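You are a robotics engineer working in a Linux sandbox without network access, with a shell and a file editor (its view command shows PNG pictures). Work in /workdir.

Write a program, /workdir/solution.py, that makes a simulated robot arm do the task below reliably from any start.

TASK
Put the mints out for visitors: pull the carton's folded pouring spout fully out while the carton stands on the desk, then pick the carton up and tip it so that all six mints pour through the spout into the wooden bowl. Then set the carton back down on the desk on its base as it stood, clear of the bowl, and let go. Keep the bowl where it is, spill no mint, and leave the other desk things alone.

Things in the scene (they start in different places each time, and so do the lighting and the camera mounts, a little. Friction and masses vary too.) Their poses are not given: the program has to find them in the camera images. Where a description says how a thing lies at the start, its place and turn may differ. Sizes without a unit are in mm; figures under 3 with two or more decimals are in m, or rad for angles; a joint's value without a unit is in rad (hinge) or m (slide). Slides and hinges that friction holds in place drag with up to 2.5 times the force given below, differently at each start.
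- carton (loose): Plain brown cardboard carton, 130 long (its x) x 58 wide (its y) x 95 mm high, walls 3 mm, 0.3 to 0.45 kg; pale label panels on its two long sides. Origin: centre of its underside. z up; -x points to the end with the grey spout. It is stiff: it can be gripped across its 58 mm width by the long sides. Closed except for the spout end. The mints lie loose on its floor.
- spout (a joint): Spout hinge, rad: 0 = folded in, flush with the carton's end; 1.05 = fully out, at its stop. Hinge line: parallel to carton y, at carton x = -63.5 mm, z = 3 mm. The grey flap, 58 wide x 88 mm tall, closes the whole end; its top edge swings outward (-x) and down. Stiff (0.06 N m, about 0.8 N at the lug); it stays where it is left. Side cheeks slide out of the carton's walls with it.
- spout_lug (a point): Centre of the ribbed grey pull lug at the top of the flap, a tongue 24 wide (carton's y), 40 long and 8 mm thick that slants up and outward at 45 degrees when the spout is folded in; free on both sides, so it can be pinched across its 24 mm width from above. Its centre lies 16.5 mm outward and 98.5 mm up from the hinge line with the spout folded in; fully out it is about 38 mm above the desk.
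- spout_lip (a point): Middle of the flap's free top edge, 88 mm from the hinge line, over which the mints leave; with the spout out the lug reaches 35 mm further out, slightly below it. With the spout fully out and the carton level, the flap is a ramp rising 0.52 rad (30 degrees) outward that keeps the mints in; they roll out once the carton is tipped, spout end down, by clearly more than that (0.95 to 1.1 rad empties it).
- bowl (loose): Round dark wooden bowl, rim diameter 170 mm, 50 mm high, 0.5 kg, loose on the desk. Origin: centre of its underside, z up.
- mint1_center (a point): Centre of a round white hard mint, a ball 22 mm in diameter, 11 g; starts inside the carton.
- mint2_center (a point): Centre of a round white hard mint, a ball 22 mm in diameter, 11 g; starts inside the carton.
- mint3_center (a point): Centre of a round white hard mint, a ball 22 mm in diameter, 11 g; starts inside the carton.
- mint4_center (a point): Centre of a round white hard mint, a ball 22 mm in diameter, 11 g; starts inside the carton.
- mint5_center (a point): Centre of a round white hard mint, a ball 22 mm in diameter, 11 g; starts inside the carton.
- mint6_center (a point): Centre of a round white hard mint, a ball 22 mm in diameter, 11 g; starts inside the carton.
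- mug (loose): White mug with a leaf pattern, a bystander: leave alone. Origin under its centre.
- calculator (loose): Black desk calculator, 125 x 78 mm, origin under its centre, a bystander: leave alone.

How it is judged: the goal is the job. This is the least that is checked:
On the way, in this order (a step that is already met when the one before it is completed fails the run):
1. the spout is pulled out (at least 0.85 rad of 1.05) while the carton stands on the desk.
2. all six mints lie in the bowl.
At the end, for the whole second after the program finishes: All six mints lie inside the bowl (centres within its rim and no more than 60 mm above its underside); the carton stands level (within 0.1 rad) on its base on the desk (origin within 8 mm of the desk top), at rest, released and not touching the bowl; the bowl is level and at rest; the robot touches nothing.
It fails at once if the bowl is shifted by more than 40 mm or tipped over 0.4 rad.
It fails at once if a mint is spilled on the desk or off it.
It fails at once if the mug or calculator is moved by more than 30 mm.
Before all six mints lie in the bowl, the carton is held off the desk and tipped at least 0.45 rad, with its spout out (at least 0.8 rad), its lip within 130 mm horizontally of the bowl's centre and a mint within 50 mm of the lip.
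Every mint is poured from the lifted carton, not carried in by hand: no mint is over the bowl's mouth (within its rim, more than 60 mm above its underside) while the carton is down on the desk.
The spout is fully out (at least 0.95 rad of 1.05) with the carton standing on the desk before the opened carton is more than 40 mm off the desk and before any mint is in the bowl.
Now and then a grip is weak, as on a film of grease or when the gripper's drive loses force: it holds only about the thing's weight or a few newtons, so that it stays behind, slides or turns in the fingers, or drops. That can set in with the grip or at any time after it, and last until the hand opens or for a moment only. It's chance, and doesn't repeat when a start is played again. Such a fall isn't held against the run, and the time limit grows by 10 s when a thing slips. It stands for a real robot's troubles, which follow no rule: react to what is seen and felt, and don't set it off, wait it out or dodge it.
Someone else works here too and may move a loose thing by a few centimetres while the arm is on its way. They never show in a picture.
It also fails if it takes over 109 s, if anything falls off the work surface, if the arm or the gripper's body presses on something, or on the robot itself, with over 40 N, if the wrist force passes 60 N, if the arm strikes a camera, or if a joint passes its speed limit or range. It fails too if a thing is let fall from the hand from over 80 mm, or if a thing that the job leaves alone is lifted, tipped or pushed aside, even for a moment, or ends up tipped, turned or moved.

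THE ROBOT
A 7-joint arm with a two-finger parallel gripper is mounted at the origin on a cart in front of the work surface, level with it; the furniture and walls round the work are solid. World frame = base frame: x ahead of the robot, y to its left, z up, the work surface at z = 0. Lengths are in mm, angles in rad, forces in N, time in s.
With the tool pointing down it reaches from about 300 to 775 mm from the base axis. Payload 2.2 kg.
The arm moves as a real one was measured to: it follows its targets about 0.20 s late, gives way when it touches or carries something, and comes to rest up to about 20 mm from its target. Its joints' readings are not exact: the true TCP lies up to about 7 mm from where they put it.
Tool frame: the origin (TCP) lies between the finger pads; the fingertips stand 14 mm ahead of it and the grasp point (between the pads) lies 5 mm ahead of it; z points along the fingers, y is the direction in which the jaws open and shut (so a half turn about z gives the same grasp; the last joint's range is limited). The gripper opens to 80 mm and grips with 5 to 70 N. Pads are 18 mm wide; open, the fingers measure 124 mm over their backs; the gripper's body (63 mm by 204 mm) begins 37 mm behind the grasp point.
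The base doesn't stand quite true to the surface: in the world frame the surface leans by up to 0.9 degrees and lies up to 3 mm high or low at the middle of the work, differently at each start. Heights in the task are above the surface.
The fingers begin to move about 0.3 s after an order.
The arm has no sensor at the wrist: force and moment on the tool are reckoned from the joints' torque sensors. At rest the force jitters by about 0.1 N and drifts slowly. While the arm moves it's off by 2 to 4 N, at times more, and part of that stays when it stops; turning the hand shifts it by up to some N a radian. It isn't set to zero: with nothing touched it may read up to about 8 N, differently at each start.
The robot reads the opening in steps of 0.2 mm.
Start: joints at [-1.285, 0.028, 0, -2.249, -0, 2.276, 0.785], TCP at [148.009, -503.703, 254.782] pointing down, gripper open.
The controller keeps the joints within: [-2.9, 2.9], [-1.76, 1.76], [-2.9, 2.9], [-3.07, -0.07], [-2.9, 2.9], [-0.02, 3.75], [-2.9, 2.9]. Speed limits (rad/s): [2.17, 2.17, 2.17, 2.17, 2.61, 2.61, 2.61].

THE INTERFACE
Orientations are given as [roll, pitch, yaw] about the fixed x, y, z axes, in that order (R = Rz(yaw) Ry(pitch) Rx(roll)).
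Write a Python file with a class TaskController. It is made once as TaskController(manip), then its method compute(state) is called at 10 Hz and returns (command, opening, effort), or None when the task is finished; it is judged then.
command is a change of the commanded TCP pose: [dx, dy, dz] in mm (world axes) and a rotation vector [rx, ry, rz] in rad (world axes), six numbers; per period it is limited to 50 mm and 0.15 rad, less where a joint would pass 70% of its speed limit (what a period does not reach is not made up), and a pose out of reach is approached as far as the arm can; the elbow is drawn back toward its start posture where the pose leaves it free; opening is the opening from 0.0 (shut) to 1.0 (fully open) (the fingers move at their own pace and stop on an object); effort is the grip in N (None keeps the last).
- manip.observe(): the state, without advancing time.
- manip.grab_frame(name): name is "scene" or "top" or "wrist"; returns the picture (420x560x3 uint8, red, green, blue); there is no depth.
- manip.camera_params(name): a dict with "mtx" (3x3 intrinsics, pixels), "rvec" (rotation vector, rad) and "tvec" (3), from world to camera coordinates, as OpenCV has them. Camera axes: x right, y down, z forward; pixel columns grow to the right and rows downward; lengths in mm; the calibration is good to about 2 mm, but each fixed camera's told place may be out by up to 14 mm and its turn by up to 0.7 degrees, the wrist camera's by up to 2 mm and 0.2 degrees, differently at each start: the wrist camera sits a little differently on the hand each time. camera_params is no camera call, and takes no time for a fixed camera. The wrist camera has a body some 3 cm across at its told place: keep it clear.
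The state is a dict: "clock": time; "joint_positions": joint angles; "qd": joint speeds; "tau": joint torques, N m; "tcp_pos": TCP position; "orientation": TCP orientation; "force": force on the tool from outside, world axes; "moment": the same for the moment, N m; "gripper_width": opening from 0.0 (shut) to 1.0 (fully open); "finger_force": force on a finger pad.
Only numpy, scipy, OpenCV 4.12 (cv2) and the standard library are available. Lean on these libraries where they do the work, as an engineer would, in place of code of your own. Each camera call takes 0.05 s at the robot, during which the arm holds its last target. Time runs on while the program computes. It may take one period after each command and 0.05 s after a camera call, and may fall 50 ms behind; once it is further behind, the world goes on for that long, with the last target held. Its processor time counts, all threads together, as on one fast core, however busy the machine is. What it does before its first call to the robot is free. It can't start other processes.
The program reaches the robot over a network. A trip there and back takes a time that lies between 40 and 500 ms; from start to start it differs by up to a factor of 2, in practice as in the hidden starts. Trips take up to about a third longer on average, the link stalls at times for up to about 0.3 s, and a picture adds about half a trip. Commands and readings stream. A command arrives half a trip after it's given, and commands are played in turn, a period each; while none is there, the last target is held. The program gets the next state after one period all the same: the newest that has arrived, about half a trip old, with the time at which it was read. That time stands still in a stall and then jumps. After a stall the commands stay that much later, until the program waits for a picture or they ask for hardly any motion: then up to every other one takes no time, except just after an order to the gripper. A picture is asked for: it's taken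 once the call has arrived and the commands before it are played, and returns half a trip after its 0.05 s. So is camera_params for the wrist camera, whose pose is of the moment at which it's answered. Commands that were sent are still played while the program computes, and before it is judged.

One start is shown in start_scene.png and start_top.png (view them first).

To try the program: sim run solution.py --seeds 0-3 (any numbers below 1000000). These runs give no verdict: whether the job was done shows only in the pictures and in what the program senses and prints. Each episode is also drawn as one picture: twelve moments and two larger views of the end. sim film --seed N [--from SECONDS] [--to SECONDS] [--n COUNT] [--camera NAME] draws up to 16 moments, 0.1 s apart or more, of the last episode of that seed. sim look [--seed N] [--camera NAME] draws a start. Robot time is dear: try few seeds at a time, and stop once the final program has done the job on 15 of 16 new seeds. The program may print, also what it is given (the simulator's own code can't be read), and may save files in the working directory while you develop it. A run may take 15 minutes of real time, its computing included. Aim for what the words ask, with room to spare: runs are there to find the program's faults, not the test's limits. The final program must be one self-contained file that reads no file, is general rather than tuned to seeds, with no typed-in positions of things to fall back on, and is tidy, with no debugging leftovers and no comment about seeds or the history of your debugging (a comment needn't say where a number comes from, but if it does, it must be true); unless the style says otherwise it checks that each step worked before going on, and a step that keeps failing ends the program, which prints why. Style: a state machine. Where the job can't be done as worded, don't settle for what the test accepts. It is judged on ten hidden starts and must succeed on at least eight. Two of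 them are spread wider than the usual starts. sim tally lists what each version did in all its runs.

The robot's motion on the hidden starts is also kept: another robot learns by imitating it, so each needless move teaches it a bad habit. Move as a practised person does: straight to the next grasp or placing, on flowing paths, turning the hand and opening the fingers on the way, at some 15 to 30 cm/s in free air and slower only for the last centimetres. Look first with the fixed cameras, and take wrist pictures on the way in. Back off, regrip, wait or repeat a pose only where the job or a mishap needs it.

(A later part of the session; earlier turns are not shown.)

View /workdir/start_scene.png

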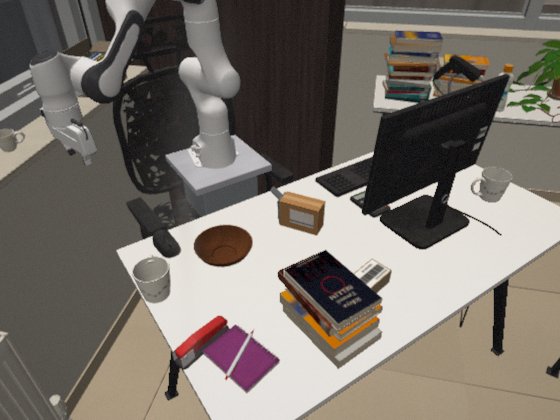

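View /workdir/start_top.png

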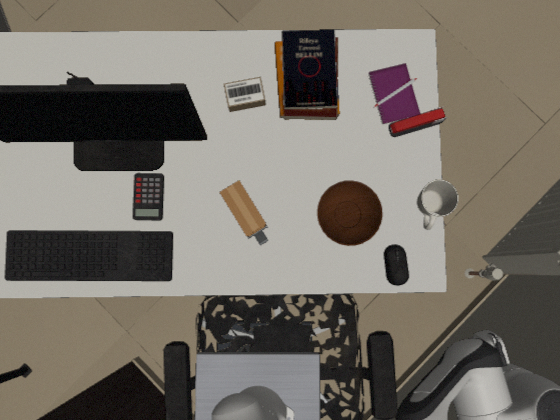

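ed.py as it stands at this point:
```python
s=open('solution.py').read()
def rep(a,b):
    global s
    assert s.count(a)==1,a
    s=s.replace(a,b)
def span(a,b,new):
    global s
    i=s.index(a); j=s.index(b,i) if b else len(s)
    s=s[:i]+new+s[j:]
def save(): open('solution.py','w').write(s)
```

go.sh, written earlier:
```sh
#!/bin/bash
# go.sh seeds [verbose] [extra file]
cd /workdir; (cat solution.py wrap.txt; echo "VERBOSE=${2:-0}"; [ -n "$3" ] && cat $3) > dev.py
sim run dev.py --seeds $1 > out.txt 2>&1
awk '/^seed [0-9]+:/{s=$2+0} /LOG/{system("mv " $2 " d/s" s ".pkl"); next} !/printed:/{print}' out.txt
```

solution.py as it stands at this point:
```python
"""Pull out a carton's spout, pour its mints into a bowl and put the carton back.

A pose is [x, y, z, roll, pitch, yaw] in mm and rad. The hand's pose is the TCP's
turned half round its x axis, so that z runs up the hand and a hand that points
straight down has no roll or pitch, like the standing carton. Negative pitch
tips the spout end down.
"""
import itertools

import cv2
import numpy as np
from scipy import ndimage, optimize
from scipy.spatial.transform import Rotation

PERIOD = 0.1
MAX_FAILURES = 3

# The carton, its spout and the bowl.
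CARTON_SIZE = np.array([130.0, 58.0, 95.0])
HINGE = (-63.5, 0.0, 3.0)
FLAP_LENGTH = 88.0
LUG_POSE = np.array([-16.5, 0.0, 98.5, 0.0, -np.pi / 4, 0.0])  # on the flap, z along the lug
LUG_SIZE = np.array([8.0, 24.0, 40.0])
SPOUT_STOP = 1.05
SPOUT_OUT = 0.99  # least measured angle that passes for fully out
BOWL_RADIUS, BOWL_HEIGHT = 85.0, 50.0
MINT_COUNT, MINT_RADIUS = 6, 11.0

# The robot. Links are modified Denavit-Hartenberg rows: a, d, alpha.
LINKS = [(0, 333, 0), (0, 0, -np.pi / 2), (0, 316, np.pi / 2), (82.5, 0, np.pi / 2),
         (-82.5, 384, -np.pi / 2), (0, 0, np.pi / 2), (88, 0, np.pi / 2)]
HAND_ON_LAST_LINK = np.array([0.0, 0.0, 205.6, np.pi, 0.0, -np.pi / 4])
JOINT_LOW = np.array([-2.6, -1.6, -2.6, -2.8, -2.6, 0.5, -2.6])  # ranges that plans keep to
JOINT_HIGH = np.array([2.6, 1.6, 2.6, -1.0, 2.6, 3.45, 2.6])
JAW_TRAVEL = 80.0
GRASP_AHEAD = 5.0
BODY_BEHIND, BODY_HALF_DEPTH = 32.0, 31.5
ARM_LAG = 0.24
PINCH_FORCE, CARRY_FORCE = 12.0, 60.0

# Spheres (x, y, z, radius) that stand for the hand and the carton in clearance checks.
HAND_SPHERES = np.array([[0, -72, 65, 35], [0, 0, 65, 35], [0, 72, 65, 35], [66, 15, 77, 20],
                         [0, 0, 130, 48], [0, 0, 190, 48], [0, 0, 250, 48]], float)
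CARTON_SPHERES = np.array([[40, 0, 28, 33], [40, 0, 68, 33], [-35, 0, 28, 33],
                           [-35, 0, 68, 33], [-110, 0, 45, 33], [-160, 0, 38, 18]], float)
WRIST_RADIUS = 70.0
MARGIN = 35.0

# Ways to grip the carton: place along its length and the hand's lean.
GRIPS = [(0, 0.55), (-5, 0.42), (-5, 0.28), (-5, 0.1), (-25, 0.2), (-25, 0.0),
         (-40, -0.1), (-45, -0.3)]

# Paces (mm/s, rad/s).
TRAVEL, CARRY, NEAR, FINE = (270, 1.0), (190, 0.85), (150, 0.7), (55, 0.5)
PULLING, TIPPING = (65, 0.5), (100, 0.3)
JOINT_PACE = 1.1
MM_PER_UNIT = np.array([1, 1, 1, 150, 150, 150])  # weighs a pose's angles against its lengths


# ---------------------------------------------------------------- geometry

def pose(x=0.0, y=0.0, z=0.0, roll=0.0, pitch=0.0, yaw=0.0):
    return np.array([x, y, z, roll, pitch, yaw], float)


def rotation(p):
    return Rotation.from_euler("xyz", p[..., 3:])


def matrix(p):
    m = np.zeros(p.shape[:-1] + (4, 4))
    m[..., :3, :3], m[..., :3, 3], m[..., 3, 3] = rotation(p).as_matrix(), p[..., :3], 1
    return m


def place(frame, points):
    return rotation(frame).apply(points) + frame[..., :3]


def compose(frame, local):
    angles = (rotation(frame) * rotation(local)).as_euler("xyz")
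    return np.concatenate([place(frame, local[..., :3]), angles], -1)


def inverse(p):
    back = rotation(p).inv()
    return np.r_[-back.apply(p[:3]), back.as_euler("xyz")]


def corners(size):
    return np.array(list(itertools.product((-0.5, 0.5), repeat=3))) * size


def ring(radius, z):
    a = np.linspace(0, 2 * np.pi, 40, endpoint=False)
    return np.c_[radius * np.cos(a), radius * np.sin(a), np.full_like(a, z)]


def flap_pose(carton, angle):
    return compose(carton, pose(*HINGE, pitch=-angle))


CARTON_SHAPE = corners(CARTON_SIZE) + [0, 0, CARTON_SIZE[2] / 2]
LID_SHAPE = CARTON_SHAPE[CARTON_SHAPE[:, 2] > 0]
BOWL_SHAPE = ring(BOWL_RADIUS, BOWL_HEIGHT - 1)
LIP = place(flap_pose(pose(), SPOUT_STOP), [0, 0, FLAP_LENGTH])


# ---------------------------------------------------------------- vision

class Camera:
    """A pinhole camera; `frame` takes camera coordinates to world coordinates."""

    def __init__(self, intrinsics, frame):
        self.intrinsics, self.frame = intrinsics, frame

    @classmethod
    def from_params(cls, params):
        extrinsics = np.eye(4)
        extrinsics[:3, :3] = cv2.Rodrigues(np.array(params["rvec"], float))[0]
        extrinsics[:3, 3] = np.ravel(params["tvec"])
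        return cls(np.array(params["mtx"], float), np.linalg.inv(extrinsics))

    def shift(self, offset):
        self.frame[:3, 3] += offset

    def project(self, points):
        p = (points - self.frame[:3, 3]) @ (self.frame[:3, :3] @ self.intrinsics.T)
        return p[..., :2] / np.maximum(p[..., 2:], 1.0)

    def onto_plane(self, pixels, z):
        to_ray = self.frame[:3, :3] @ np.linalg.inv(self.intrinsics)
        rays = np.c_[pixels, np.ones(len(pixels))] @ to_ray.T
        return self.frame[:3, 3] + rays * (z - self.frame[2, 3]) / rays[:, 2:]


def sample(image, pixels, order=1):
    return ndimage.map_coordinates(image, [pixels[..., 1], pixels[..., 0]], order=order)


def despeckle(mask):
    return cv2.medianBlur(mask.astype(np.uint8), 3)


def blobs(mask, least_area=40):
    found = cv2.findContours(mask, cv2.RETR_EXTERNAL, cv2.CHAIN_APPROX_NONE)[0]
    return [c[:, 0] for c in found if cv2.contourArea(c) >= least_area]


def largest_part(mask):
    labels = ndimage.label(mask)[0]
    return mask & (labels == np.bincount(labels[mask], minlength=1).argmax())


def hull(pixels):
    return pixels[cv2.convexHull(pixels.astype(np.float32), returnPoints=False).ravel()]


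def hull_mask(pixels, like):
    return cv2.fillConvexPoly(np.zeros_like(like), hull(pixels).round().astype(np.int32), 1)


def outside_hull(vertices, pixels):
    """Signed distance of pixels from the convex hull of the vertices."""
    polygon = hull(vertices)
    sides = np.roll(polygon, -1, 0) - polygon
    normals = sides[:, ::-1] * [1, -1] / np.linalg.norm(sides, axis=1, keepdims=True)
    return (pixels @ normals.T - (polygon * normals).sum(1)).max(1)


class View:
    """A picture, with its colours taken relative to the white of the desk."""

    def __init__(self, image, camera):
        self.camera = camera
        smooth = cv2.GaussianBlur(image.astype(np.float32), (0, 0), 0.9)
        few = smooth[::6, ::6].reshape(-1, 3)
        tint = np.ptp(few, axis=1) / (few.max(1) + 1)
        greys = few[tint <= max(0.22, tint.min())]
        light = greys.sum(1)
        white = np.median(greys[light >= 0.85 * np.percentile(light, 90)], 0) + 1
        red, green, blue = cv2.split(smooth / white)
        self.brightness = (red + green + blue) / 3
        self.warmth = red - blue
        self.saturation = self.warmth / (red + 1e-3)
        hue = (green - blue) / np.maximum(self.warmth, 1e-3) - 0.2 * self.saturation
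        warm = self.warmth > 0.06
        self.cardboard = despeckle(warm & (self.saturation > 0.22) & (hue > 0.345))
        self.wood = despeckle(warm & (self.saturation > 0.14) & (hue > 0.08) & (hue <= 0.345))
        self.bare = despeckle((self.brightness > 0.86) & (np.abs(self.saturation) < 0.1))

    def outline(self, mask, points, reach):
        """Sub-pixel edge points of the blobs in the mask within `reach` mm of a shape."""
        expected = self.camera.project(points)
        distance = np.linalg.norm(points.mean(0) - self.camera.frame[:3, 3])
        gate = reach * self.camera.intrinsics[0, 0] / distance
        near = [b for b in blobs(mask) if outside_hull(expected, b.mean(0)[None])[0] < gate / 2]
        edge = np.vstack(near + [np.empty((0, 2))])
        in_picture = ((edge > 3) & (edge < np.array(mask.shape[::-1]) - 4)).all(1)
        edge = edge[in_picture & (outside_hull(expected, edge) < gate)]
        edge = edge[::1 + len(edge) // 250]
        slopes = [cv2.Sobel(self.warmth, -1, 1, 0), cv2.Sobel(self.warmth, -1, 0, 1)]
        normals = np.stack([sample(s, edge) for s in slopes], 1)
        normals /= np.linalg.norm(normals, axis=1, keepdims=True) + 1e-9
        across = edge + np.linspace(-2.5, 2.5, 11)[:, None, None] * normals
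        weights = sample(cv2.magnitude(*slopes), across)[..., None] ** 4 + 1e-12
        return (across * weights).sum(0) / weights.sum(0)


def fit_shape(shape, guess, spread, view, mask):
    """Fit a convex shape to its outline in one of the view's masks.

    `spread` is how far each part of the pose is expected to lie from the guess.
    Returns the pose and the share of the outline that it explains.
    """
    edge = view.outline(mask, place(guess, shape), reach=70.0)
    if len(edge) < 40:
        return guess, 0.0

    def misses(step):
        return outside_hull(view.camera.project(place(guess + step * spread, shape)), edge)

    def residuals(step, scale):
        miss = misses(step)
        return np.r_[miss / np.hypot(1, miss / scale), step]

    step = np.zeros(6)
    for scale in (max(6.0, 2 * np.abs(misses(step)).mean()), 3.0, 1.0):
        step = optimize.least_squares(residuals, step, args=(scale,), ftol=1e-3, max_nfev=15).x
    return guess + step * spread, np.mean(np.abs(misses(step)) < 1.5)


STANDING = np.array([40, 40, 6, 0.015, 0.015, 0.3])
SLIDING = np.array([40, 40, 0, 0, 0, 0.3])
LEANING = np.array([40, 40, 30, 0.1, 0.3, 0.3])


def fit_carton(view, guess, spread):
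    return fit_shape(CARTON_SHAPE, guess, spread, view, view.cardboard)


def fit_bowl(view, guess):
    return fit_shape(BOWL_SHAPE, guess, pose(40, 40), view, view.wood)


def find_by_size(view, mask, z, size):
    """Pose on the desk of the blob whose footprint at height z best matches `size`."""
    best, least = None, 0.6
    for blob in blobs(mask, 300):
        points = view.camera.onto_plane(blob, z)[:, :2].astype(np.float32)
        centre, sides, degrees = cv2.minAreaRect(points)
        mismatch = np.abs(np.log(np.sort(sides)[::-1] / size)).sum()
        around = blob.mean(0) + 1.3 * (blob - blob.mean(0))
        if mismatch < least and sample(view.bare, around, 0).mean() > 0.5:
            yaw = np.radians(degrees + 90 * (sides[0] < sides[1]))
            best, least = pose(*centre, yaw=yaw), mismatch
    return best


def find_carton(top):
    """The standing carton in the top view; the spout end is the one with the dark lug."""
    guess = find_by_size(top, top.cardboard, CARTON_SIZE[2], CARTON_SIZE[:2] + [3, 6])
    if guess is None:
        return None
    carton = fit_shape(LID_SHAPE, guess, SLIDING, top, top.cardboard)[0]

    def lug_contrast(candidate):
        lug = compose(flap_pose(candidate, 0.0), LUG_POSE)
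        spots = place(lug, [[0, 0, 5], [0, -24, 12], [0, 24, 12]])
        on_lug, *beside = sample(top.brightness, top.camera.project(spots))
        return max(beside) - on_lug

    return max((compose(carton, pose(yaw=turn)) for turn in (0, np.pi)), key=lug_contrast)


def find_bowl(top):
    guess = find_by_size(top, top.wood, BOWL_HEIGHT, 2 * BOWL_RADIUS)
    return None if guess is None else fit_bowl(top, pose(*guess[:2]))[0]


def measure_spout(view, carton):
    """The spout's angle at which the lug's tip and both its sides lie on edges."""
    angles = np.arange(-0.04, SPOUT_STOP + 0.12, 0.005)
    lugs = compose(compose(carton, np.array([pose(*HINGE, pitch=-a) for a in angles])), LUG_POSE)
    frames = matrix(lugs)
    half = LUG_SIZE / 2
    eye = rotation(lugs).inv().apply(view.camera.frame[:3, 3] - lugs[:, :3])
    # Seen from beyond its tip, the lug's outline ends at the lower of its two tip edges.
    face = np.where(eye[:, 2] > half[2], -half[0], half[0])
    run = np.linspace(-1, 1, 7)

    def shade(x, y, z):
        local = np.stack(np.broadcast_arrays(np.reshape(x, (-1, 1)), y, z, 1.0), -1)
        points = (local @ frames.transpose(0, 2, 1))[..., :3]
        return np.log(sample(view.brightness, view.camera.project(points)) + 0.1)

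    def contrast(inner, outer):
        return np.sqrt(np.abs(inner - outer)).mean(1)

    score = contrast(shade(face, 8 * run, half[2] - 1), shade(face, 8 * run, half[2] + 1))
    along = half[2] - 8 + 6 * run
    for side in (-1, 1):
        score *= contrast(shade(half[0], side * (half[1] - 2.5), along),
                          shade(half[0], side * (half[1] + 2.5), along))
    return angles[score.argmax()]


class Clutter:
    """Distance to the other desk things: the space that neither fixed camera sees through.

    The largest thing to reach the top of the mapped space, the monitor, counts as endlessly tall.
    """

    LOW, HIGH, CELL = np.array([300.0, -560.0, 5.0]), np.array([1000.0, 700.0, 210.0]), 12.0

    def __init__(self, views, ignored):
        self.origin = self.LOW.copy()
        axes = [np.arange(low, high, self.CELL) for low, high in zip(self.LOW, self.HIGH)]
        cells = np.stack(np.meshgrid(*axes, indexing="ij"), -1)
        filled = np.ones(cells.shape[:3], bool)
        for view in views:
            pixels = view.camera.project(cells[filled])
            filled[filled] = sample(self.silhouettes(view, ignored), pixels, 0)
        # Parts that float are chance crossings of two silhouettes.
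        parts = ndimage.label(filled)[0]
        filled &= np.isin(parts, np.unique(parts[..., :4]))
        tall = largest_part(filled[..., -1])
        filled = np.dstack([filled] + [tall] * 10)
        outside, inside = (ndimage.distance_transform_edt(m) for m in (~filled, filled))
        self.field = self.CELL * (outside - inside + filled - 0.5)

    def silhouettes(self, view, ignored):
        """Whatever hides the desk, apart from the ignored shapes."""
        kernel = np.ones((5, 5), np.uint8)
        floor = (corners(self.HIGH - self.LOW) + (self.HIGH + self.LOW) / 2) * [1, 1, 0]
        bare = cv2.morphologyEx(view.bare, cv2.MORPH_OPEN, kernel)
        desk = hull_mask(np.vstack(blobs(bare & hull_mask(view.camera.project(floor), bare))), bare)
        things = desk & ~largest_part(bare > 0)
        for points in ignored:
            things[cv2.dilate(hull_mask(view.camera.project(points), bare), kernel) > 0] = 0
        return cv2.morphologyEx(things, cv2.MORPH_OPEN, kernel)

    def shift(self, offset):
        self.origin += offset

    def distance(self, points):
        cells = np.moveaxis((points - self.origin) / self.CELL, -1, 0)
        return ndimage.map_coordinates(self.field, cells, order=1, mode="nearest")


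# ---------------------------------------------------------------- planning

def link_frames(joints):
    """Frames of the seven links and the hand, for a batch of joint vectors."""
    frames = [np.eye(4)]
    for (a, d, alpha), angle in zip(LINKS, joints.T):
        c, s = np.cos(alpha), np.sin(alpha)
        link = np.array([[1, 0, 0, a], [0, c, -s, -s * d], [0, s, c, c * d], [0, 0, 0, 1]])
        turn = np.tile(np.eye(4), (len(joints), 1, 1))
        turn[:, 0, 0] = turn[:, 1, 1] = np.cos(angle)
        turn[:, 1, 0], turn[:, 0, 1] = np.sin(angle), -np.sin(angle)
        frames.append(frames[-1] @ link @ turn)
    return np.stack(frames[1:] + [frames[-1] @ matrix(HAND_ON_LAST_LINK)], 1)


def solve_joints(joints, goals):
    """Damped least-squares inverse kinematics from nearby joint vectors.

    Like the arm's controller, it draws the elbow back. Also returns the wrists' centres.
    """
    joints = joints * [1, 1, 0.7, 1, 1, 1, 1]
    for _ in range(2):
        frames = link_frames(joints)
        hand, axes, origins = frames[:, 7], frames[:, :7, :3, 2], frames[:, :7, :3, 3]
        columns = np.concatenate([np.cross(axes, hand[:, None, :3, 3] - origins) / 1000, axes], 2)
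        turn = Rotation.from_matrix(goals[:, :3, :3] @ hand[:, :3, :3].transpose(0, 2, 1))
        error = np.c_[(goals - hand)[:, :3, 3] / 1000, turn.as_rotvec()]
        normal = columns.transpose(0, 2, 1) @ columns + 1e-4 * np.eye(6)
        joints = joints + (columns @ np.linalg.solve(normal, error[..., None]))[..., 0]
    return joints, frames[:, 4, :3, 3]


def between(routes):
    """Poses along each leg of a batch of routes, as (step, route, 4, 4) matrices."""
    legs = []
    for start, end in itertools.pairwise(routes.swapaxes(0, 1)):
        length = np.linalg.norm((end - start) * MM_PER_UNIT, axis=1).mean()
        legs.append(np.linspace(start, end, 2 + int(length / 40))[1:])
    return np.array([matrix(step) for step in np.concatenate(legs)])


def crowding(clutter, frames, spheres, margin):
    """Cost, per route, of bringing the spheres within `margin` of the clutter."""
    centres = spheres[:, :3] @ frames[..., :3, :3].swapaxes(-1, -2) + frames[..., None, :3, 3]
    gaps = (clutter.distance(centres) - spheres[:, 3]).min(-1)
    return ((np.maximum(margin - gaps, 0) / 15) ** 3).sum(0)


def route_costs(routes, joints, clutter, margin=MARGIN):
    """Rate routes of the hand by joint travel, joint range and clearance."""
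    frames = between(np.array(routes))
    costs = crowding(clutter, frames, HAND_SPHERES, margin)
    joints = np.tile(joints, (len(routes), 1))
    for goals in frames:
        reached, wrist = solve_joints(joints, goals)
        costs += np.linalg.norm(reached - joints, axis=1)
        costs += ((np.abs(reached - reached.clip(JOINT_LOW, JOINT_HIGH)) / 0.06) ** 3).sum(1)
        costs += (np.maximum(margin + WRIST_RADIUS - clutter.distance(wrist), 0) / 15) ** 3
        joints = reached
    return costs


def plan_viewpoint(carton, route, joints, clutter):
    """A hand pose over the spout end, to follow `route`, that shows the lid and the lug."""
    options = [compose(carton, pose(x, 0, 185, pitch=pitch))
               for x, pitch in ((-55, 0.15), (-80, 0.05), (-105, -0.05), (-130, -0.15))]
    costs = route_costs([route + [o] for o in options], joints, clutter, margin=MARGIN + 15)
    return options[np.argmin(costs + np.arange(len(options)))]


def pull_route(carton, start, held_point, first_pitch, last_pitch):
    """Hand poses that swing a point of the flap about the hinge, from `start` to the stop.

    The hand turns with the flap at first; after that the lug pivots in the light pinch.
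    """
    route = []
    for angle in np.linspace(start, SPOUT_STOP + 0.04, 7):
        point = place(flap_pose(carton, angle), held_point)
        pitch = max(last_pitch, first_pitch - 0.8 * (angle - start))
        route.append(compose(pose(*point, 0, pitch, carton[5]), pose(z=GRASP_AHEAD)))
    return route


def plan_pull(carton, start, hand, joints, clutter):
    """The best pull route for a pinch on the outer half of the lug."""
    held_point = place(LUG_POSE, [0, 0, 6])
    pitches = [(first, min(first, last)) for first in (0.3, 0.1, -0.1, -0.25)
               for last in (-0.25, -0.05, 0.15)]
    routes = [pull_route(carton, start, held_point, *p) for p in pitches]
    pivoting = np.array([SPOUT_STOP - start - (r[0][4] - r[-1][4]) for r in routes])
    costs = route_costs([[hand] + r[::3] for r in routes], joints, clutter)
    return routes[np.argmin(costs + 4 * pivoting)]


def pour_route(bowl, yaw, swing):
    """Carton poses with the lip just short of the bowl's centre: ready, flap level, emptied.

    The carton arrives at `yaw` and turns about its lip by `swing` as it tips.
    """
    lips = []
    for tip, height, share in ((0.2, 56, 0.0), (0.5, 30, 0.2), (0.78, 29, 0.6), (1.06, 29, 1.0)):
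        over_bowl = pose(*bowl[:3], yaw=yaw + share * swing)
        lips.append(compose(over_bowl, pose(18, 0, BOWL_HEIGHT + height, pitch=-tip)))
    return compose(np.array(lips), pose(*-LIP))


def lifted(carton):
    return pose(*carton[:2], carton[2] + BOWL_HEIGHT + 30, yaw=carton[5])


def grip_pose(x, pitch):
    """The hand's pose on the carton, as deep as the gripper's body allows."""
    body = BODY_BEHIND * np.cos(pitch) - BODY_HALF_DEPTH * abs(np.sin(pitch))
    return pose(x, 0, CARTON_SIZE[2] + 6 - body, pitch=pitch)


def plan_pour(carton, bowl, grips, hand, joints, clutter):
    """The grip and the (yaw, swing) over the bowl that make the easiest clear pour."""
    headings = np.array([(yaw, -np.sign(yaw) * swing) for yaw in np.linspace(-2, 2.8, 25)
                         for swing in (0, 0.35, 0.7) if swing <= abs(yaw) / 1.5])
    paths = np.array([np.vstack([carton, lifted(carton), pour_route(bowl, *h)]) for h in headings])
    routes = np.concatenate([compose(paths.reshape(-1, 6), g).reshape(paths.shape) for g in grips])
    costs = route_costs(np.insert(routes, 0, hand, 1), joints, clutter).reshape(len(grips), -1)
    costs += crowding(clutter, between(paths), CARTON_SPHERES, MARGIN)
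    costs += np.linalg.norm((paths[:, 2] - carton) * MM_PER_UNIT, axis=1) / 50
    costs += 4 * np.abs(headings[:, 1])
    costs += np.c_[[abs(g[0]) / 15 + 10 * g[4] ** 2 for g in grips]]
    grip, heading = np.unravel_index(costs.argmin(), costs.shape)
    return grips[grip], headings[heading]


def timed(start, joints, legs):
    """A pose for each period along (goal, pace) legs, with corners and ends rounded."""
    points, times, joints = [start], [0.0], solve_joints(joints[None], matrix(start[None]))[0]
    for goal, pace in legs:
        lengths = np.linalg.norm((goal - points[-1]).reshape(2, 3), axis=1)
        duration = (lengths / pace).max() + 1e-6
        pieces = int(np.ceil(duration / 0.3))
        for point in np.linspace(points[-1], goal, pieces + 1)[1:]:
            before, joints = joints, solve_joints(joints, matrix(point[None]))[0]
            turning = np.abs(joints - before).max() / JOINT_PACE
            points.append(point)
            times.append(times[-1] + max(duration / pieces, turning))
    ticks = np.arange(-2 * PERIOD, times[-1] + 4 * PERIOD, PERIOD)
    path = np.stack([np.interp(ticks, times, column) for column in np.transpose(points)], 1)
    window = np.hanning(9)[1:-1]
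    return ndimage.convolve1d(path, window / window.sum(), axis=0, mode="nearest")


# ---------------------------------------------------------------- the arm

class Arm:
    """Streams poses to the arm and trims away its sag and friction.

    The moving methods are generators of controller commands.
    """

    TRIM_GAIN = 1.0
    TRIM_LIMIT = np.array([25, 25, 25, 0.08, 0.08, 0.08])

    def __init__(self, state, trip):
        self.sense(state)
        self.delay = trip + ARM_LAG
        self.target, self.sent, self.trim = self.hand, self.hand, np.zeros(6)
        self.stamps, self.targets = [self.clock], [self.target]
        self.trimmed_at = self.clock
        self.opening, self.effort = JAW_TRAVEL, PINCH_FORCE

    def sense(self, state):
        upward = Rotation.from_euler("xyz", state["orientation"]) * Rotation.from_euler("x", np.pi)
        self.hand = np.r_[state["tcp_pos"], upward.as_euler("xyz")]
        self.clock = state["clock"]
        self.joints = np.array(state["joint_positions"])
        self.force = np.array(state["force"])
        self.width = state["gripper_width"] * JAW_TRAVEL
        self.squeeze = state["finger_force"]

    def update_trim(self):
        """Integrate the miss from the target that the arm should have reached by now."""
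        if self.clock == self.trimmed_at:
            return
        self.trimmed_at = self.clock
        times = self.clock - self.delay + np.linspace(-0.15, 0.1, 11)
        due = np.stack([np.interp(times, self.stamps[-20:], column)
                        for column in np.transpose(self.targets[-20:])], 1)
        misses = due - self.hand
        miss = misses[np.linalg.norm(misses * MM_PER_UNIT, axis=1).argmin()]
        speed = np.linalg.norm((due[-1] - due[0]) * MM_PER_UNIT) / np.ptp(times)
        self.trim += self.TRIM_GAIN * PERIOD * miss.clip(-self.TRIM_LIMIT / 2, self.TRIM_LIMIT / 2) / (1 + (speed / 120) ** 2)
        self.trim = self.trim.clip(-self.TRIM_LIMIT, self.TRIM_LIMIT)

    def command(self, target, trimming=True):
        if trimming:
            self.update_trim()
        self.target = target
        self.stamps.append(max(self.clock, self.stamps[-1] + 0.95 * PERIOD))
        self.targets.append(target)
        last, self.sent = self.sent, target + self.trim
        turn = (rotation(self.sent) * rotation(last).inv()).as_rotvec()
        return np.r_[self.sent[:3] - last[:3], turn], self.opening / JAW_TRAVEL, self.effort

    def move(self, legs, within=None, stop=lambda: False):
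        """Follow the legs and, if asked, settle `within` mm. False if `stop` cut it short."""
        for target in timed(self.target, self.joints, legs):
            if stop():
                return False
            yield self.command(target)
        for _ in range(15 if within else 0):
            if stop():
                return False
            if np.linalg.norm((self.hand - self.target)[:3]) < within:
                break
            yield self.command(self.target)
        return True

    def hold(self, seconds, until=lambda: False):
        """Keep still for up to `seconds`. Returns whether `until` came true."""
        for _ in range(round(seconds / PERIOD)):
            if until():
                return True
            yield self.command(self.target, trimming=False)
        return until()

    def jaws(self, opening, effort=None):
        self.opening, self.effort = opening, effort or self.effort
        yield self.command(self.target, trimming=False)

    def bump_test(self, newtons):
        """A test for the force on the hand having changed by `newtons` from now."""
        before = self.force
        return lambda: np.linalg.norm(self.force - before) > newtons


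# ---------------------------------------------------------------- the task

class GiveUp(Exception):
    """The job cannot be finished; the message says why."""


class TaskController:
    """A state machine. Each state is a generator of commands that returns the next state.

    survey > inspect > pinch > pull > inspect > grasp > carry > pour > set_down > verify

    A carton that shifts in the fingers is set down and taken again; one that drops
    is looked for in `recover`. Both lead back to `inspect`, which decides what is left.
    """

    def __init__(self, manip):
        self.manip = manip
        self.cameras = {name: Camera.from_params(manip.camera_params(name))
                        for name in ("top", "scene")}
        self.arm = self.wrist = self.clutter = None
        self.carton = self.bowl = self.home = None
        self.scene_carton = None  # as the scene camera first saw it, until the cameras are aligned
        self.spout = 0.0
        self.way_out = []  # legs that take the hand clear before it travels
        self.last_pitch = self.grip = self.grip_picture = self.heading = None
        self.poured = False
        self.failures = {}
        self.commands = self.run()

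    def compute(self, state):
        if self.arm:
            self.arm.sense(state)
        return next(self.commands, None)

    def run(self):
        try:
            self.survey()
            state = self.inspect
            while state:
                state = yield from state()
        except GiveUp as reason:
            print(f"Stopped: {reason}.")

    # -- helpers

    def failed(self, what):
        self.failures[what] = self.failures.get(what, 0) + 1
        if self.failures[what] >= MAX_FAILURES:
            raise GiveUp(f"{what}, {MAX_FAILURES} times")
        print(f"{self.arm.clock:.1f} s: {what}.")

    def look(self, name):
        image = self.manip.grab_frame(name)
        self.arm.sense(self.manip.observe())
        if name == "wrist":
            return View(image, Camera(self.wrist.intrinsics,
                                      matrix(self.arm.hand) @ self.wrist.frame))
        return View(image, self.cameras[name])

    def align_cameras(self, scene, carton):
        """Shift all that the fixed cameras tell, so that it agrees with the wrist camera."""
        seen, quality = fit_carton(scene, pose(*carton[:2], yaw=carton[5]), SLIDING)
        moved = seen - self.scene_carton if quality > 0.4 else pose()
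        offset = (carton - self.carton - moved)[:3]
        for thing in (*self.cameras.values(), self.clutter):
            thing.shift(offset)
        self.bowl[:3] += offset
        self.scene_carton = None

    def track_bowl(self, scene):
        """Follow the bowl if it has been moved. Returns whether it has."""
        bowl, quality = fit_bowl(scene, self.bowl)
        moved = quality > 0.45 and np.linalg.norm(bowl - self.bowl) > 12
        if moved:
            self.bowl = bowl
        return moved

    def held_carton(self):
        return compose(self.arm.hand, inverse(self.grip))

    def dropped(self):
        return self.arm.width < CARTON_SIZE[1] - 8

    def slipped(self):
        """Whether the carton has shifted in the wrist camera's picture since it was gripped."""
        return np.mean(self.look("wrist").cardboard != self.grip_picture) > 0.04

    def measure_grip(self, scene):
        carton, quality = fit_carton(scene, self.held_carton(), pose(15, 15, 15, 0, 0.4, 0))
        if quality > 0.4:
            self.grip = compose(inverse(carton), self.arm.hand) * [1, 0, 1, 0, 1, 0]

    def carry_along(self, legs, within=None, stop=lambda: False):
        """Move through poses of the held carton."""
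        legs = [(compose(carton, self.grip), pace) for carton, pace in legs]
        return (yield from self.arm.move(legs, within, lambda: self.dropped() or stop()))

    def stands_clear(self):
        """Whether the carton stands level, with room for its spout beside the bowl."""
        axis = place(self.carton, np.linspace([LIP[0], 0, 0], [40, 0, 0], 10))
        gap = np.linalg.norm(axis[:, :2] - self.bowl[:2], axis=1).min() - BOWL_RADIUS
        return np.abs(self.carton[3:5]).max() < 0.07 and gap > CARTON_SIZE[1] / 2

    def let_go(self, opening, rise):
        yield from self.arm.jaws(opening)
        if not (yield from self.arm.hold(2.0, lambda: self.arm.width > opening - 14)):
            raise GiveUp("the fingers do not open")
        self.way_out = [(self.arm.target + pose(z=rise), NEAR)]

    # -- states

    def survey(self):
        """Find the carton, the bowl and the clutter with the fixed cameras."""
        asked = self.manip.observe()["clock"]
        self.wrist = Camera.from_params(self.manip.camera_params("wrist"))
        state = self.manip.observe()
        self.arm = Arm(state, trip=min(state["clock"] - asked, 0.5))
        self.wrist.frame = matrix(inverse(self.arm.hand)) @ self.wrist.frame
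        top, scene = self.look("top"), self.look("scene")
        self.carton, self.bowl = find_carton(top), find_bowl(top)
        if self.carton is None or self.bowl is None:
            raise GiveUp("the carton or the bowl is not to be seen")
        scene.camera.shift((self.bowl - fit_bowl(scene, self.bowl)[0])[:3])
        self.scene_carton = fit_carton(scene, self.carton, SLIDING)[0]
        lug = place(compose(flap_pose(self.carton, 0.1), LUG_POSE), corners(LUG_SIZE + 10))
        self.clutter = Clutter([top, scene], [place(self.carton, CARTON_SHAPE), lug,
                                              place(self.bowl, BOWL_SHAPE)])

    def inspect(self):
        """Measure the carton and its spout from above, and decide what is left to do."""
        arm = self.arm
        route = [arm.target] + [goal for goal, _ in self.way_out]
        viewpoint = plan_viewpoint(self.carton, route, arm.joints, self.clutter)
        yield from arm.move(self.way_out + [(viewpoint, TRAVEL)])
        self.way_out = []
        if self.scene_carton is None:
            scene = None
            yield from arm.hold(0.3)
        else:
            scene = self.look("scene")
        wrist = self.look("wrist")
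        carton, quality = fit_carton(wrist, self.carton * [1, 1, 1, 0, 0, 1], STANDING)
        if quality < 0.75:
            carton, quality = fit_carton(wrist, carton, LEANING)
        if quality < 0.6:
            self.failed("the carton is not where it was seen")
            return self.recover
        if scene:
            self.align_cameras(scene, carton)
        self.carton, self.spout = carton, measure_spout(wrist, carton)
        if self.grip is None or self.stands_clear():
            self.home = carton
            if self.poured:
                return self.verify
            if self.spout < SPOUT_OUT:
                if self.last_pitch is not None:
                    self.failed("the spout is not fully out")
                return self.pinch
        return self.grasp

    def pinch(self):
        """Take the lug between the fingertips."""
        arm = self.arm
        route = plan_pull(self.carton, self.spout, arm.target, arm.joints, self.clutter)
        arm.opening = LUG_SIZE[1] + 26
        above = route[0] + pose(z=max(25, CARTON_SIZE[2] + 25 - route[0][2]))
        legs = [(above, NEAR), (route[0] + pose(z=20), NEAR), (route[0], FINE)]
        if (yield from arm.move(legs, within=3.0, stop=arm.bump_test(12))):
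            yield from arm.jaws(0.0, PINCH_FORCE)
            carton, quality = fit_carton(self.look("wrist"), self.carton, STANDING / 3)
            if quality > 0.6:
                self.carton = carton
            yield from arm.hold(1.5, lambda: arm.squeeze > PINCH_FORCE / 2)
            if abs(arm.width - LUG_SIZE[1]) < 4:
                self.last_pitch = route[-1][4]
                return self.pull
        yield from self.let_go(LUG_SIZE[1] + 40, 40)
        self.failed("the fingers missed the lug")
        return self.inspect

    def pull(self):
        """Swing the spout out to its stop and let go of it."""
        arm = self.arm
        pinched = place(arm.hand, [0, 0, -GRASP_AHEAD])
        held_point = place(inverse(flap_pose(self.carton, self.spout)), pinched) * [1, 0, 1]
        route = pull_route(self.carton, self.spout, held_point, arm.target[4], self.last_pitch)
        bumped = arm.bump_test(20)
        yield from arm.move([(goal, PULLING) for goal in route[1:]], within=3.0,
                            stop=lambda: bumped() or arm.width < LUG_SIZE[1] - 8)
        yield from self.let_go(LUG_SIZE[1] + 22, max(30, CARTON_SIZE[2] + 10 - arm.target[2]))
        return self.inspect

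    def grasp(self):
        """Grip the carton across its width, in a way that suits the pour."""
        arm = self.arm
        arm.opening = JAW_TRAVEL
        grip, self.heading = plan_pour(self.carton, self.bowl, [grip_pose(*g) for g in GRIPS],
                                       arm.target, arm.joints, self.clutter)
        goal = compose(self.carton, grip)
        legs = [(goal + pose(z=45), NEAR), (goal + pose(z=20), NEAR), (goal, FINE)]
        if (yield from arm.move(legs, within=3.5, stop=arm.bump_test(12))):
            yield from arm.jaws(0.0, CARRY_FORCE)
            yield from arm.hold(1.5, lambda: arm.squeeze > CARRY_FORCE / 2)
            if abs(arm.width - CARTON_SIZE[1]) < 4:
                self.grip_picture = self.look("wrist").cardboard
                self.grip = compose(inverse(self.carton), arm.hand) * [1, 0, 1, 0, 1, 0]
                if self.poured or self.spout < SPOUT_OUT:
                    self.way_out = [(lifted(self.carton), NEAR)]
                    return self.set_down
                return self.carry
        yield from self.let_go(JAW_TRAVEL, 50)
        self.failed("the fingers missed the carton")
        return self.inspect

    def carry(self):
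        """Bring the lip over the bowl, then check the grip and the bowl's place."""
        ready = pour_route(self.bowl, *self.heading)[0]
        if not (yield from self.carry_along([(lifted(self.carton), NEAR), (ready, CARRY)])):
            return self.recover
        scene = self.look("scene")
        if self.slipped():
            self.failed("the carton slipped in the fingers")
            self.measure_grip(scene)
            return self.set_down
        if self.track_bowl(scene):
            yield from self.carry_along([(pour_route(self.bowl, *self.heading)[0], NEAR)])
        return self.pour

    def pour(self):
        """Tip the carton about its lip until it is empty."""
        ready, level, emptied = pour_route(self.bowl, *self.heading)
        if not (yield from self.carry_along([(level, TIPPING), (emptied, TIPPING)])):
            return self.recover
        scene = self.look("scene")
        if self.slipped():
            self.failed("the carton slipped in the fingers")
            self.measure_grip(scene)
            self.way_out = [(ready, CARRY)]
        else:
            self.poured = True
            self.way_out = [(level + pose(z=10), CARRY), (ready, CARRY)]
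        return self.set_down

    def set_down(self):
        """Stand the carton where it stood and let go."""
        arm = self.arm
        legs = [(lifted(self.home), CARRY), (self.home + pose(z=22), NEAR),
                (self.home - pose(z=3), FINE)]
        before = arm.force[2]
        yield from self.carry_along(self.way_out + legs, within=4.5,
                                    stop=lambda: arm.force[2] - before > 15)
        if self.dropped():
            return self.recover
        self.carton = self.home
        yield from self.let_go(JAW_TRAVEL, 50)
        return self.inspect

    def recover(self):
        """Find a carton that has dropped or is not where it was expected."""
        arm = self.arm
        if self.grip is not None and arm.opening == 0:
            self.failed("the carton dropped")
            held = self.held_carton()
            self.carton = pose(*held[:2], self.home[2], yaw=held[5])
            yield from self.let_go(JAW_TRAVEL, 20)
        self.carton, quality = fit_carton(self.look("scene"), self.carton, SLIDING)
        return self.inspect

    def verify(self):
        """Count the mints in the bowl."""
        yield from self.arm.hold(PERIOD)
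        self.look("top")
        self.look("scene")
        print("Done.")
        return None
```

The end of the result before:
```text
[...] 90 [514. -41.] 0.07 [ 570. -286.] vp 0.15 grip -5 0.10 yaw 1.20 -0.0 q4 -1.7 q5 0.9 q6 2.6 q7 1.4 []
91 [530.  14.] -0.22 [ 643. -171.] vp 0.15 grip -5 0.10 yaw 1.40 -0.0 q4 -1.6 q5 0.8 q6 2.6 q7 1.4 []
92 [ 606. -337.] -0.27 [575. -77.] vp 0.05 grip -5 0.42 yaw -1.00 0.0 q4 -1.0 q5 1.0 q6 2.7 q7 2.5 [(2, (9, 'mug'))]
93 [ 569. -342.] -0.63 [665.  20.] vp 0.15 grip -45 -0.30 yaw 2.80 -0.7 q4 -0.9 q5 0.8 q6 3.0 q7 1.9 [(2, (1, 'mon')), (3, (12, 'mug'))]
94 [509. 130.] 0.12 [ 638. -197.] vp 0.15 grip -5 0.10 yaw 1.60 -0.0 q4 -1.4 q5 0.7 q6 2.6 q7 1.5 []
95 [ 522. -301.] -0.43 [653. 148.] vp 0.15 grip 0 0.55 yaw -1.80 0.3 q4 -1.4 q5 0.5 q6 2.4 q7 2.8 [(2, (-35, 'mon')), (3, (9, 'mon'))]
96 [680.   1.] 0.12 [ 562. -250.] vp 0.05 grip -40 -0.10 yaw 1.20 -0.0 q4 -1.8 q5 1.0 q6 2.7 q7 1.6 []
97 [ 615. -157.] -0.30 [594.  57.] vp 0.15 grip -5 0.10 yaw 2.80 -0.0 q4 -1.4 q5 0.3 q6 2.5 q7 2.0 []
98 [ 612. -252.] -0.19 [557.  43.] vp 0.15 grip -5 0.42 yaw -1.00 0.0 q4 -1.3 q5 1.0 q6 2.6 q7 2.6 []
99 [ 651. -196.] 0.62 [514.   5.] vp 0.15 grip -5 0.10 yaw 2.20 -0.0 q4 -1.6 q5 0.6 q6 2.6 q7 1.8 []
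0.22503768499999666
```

```bash
cd /workdir; python3 - <<'E'
from ed import *
rep("MARGIN = 35.0","MARGIN = 30.0")
rep('''    def outline(self, mask, points, reach):
        """Sub-pixel edge points of the blobs in the mask within `reach` mm of a shape."""''','''    def outline(self, mask, points, against_desk, reach=70.0):
        """Sub-pixel edge points of the blobs in the mask within `reach` mm of a shape.

        With `against_desk`, only those that border on bare desk.
        """''')
rep("        return (across * weights).sum(0) / weights.sum(0)\n","""        edge = (across * weights).sum(0) / weights.sum(0)
        return edge[sample(self.bare, edge - 4 * normals, 0) > 0] if against_desk else edge
""")
rep("spread, view, mask):","spread, view, mask, against_desk=False):")
rep("place(guess, shape), reach=70.0)","place(guess, shape), against_desk)")
rep("view, view.wood)\n","view, view.wood, against_desk=True)\n")
rep("class Clutter:",'''def count_mints(view, bowl):
    """The number of mints seen in the bowl, and whether its bottom is in full view."""
    bottom = hull_mask(view.camera.project(place(bowl, ring(50, 1.5 * MINT_RADIUS))), view.wood)
    rim = hull_mask(view.camera.project(place(bowl, BOWL_SHAPE)), view.wood)
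    peaks = cv2.GaussianBlur(view.brightness, (0, 0), 1.0)
    peaks = (peaks == ndimage.maximum_filter(peaks, 5)) & (peaks > 0.6) & (view.wood == 0)
    # What is not wood and reaches in over the rim hides the bowl; the mints are islands.
    parts = ndimage.label(view.wood == 0)[0]
    hidden = np.isin(parts, np.unique(parts[rim == 0])) & (parts > 0)
    return ndimage.label(peaks & ~hidden & (rim > 0))[1], not hidden[bottom > 0].any()


class Clutter:''')
rep('''        self.trim += self.TRIM_GAIN * PERIOD * miss.clip(-self.TRIM_LIMIT / 2, self.TRIM_LIMIT / 2) / (1 + (speed / 120) ** 2)
''','''        gain = self.TRIM_GAIN / (1 + (speed / 120) ** 2)  # at speed a miss is mostly timing
        self.trim += gain * PERIOD * miss.clip(-self.TRIM_LIMIT / 2, self.TRIM_LIMIT / 2)
''')
rep("range(15 if within","range(10 if within")
rep("within=3.5, stop","within=6.0, stop"); rep("legs, within=3.0","legs, within=4.5"); rep("within=4.5,\n                                    stop=lambda: arm.force","within=6.0,\n                                    stop=lambda: arm.force")
rep("quality > 0.45 and","quality > 0.7 and")
rep('''            yield from arm.hold(1.5, lambda: arm.squeeze > CARRY''','''            self.track_bowl(self.look("scene"))
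            yield from arm.hold(1.5, lambda: arm.squeeze > CARRY''')
span("        ready, level, emptied = pour_route","    def set_down",'''        ready, *tipping = pour_route(self.bowl, *self.heading)
        if not (yield from self.carry_along([(carton, TIPPING) for carton in tipping])):
            return self.recover
        scene = self.look("scene")
        self.poured = not self.slipped()
        if not self.poured:
            self.failed("the carton slipped in the fingers")
            self.measure_grip(scene)
        pitch = self.held_carton()[4]
        back = [carton + pose(z=8) for carton in tipping[::-1] if carton[4] > pitch + 0.1]
        self.way_out = [(carton, CARRY) for carton in back + [ready]]
        return self.set_down

''')
rep('''        self.carton = self.home
''','''        if self.held_carton()[2] > self.home[2] + 25:
            self.failed("the carton met something on its way down")
            self.measure_grip(self.look("scene"))
            self.way_out = []
            return self.set_down
        self.carton = self.home
''')
span("    def verify(self)",None,'''    def verify(self):
        """Count the mints in the bowl, and pour again if some are plainly missing."""
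        yield from self.arm.hold(PERIOD)
        count, in_full_view = count_mints(self.look("top"), self.bowl)
        if count < MINT_COUNT and in_full_view:
            self.failed("mints are missing from the bowl")
            self.poured = False
            return self.inspect
        if count < MINT_COUNT:
            count = max(count, count_mints(self.look("scene"), self.bowl)[0])
        print(f"Done: the carton is back and {count} mints are seen in the bowl"
              + ("." if in_full_view else ", which is partly hidden."))
        return None
''')
save()
E
./go.sh 0-2 0; ./go.sh 28 0; ./go.sh 35 0
```

```text
seed 0: stopped at 1.25 s: the program stopped with an error, or used up its computing time (1.25 s)
  peaks (forces smoothed over 0.04 s; joint_speed as a share of its limit): {'wrist_N': 0.08, 'joint_speed': 0.0}
    Traceback (most recent call last):
      File "/workdir/dev.py", line 909, in compute
        r = super().compute(st)
      File "/workdir/dev.py", line 633, in compute
        return next(self.commands, None)
      File "/workdir/dev.py", line 637, in run
        self.survey()
        ~~~~~~~~~~~^^
      File "/workdir/dev.py", line 720, in survey
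        self.carton, self.bowl = find_carton(top), find_bowl(top)
                                                   ~~~~~~~~~^^^^^
      File "/workdir/dev.py", line 282, in find_bowl
        return None if guess is None else fit_bowl(top, pose(*guess[:2]))[0]
                                          ~~~~~~~~^^^^^^^^^^^^^^^^^^^^^^^
      File "/workdir/dev.py", line 247, in fit_bowl
        return fit_shape(BOWL_SHAPE, guess, pose(40, 40), view, view.wood, against_desk=True)
    TypeError: fit_shape() got an unexpected keyword argument 'against_desk'
seed 1: stopped at 1.20 s: the program stopped with an error, or used up its computing time (1.2 s)
  peaks (forces smoothed over 0.04 s; joint_speed as a share of its limit): {'wrist_N': 0.04, 'joint_speed': 0.0}
    Traceback (most recent call last):
      File "/workdir/dev.py", line 909, in compute
        r = super().compute(st)
      File "/workdir/dev.py", line 633, in compute
        return next(self.commands, None)
      File "/workdir/dev.py", line 637, in run
        self.survey()
        ~~~~~~~~~~~^^
      File "/workdir/dev.py", line 720, in survey
        self.carton, self.bowl = find_carton(top), find_bowl(top)
                                                   ~~~~~~~~~^^^^^
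      File "/workdir/dev.py", line 282, in find_bowl
        return None if guess is None else fit_bowl(top, pose(*guess[:2]))[0]
                                          ~~~~~~~~^^^^^^^^^^^^^^^^^^^^^^^
      File "/workdir/dev.py", line 247, in fit_bowl
        return fit_shape(BOWL_SHAPE, guess, pose(40, 40), view, view.wood, against_desk=True)
    TypeError: fit_shape() got an unexpected keyword argument 'against_desk'
seed 2: stopped at 1.12 s: the program stopped with an error, or used up its computing time (1.12 s)
  peaks (forces smoothed over 0.04 s; joint_speed as a share of its limit): {'wrist_N': 0.05, 'joint_speed': 0.0}
    Traceback (most recent call last):
      File "/workdir/dev.py", line 909, in compute
        r = super().compute(st)
      File "/workdir/dev.py", line 633, in compute
        return next(self.commands, None)
      File "/workdir/dev.py", line 637, in run
        self.survey()
        ~~~~~~~~~~~^^
      File "/workdir/dev.py", line 720, in survey
        self.carton, self.bowl = find_carton(top), find_bowl(top)
                                                   ~~~~~~~~~^^^^^
      File "/workdir/dev.py", line 282, in find_bowl
        return None if guess is None else fit_bowl(top, pose(*guess[:2]))[0]
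                                          ~~~~~~~~^^^^^^^^^^^^^^^^^^^^^^^
      File "/workdir/dev.py", line 247, in fit_bowl
        return fit_shape(BOWL_SHAPE, guess, pose(40, 40), view, view.wood, against_desk=True)
    TypeError: fit_shape() got an unexpected keyword argument 'against_desk'
3 run
seed 28: stopped at 1.26 s: the program stopped with an error, or used up its computing time (1.26 s)
  peaks (forces smoothed over 0.04 s; joint_speed as a share of its limit): {'wrist_N': 0.09, 'joint_speed': 0.0}
    Traceback (most recent call last):
      File "/workdir/dev.py", line 909, in compute
        r = super().compute(st)
      File "/workdir/dev.py", line 633, in compute
        return next(self.commands, None)
      File "/workdir/dev.py", line 637, in run
        self.survey()
        ~~~~~~~~~~~^^
      File "/workdir/dev.py", line 720, in survey
        self.carton, self.bowl = find_carton(top), find_bowl(top)
                                                   ~~~~~~~~~^^^^^
      File "/workdir/dev.py", line 282, in find_bowl
        return None if guess is None else fit_bowl(top, pose(*guess[:2]))[0]
                                          ~~~~~~~~^^^^^^^^^^^^^^^^^^^^^^^
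      File "/workdir/dev.py", line 247, in fit_bowl
        return fit_shape(BOWL_SHAPE, guess, pose(40, 40), view, view.wood, against_desk=True)
    TypeError: fit_shape() got an unexpected keyword argument 'against_desk'
1 run
seed 35: stopped at 0.90 s: the program stopped with an error, or used up its computing time (0.9 s)
  peaks (forces smoothed over 0.04 s; joint_speed as a share of its limit): {'wrist_N': 0.05, 'joint_speed': 0.0}
    Traceback (most recent call last):
      File "/workdir/dev.py", line 909, in compute
        r = super().compute(st)
      File "/workdir/dev.py", line 633, in compute
        return next(self.commands, None)
      File "/workdir/dev.py", line 637, in run
        self.survey()
        ~~~~~~~~~~~^^
      File "/workdir/dev.py", line 720, in survey
        self.carton, self.bowl = find_carton(top), find_bowl(top)
                                                   ~~~~~~~~~^^^^^
      File "/workdir/dev.py", line 282, in find_bowl
        return None if guess is None else fit_bowl(top, pose(*guess[:2]))[0]
                                          ~~~~~~~~^^^^^^^^^^^^^^^^^^^^^^^
      File "/workdir/dev.py", line 247, in fit_bowl
        return fit_shape(BOWL_SHAPE, guess, pose(40, 40), view, view.wood, against_desk=True)
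    TypeError: fit_shape() got an unexpected keyword argument 'against_desk'
1 run
```

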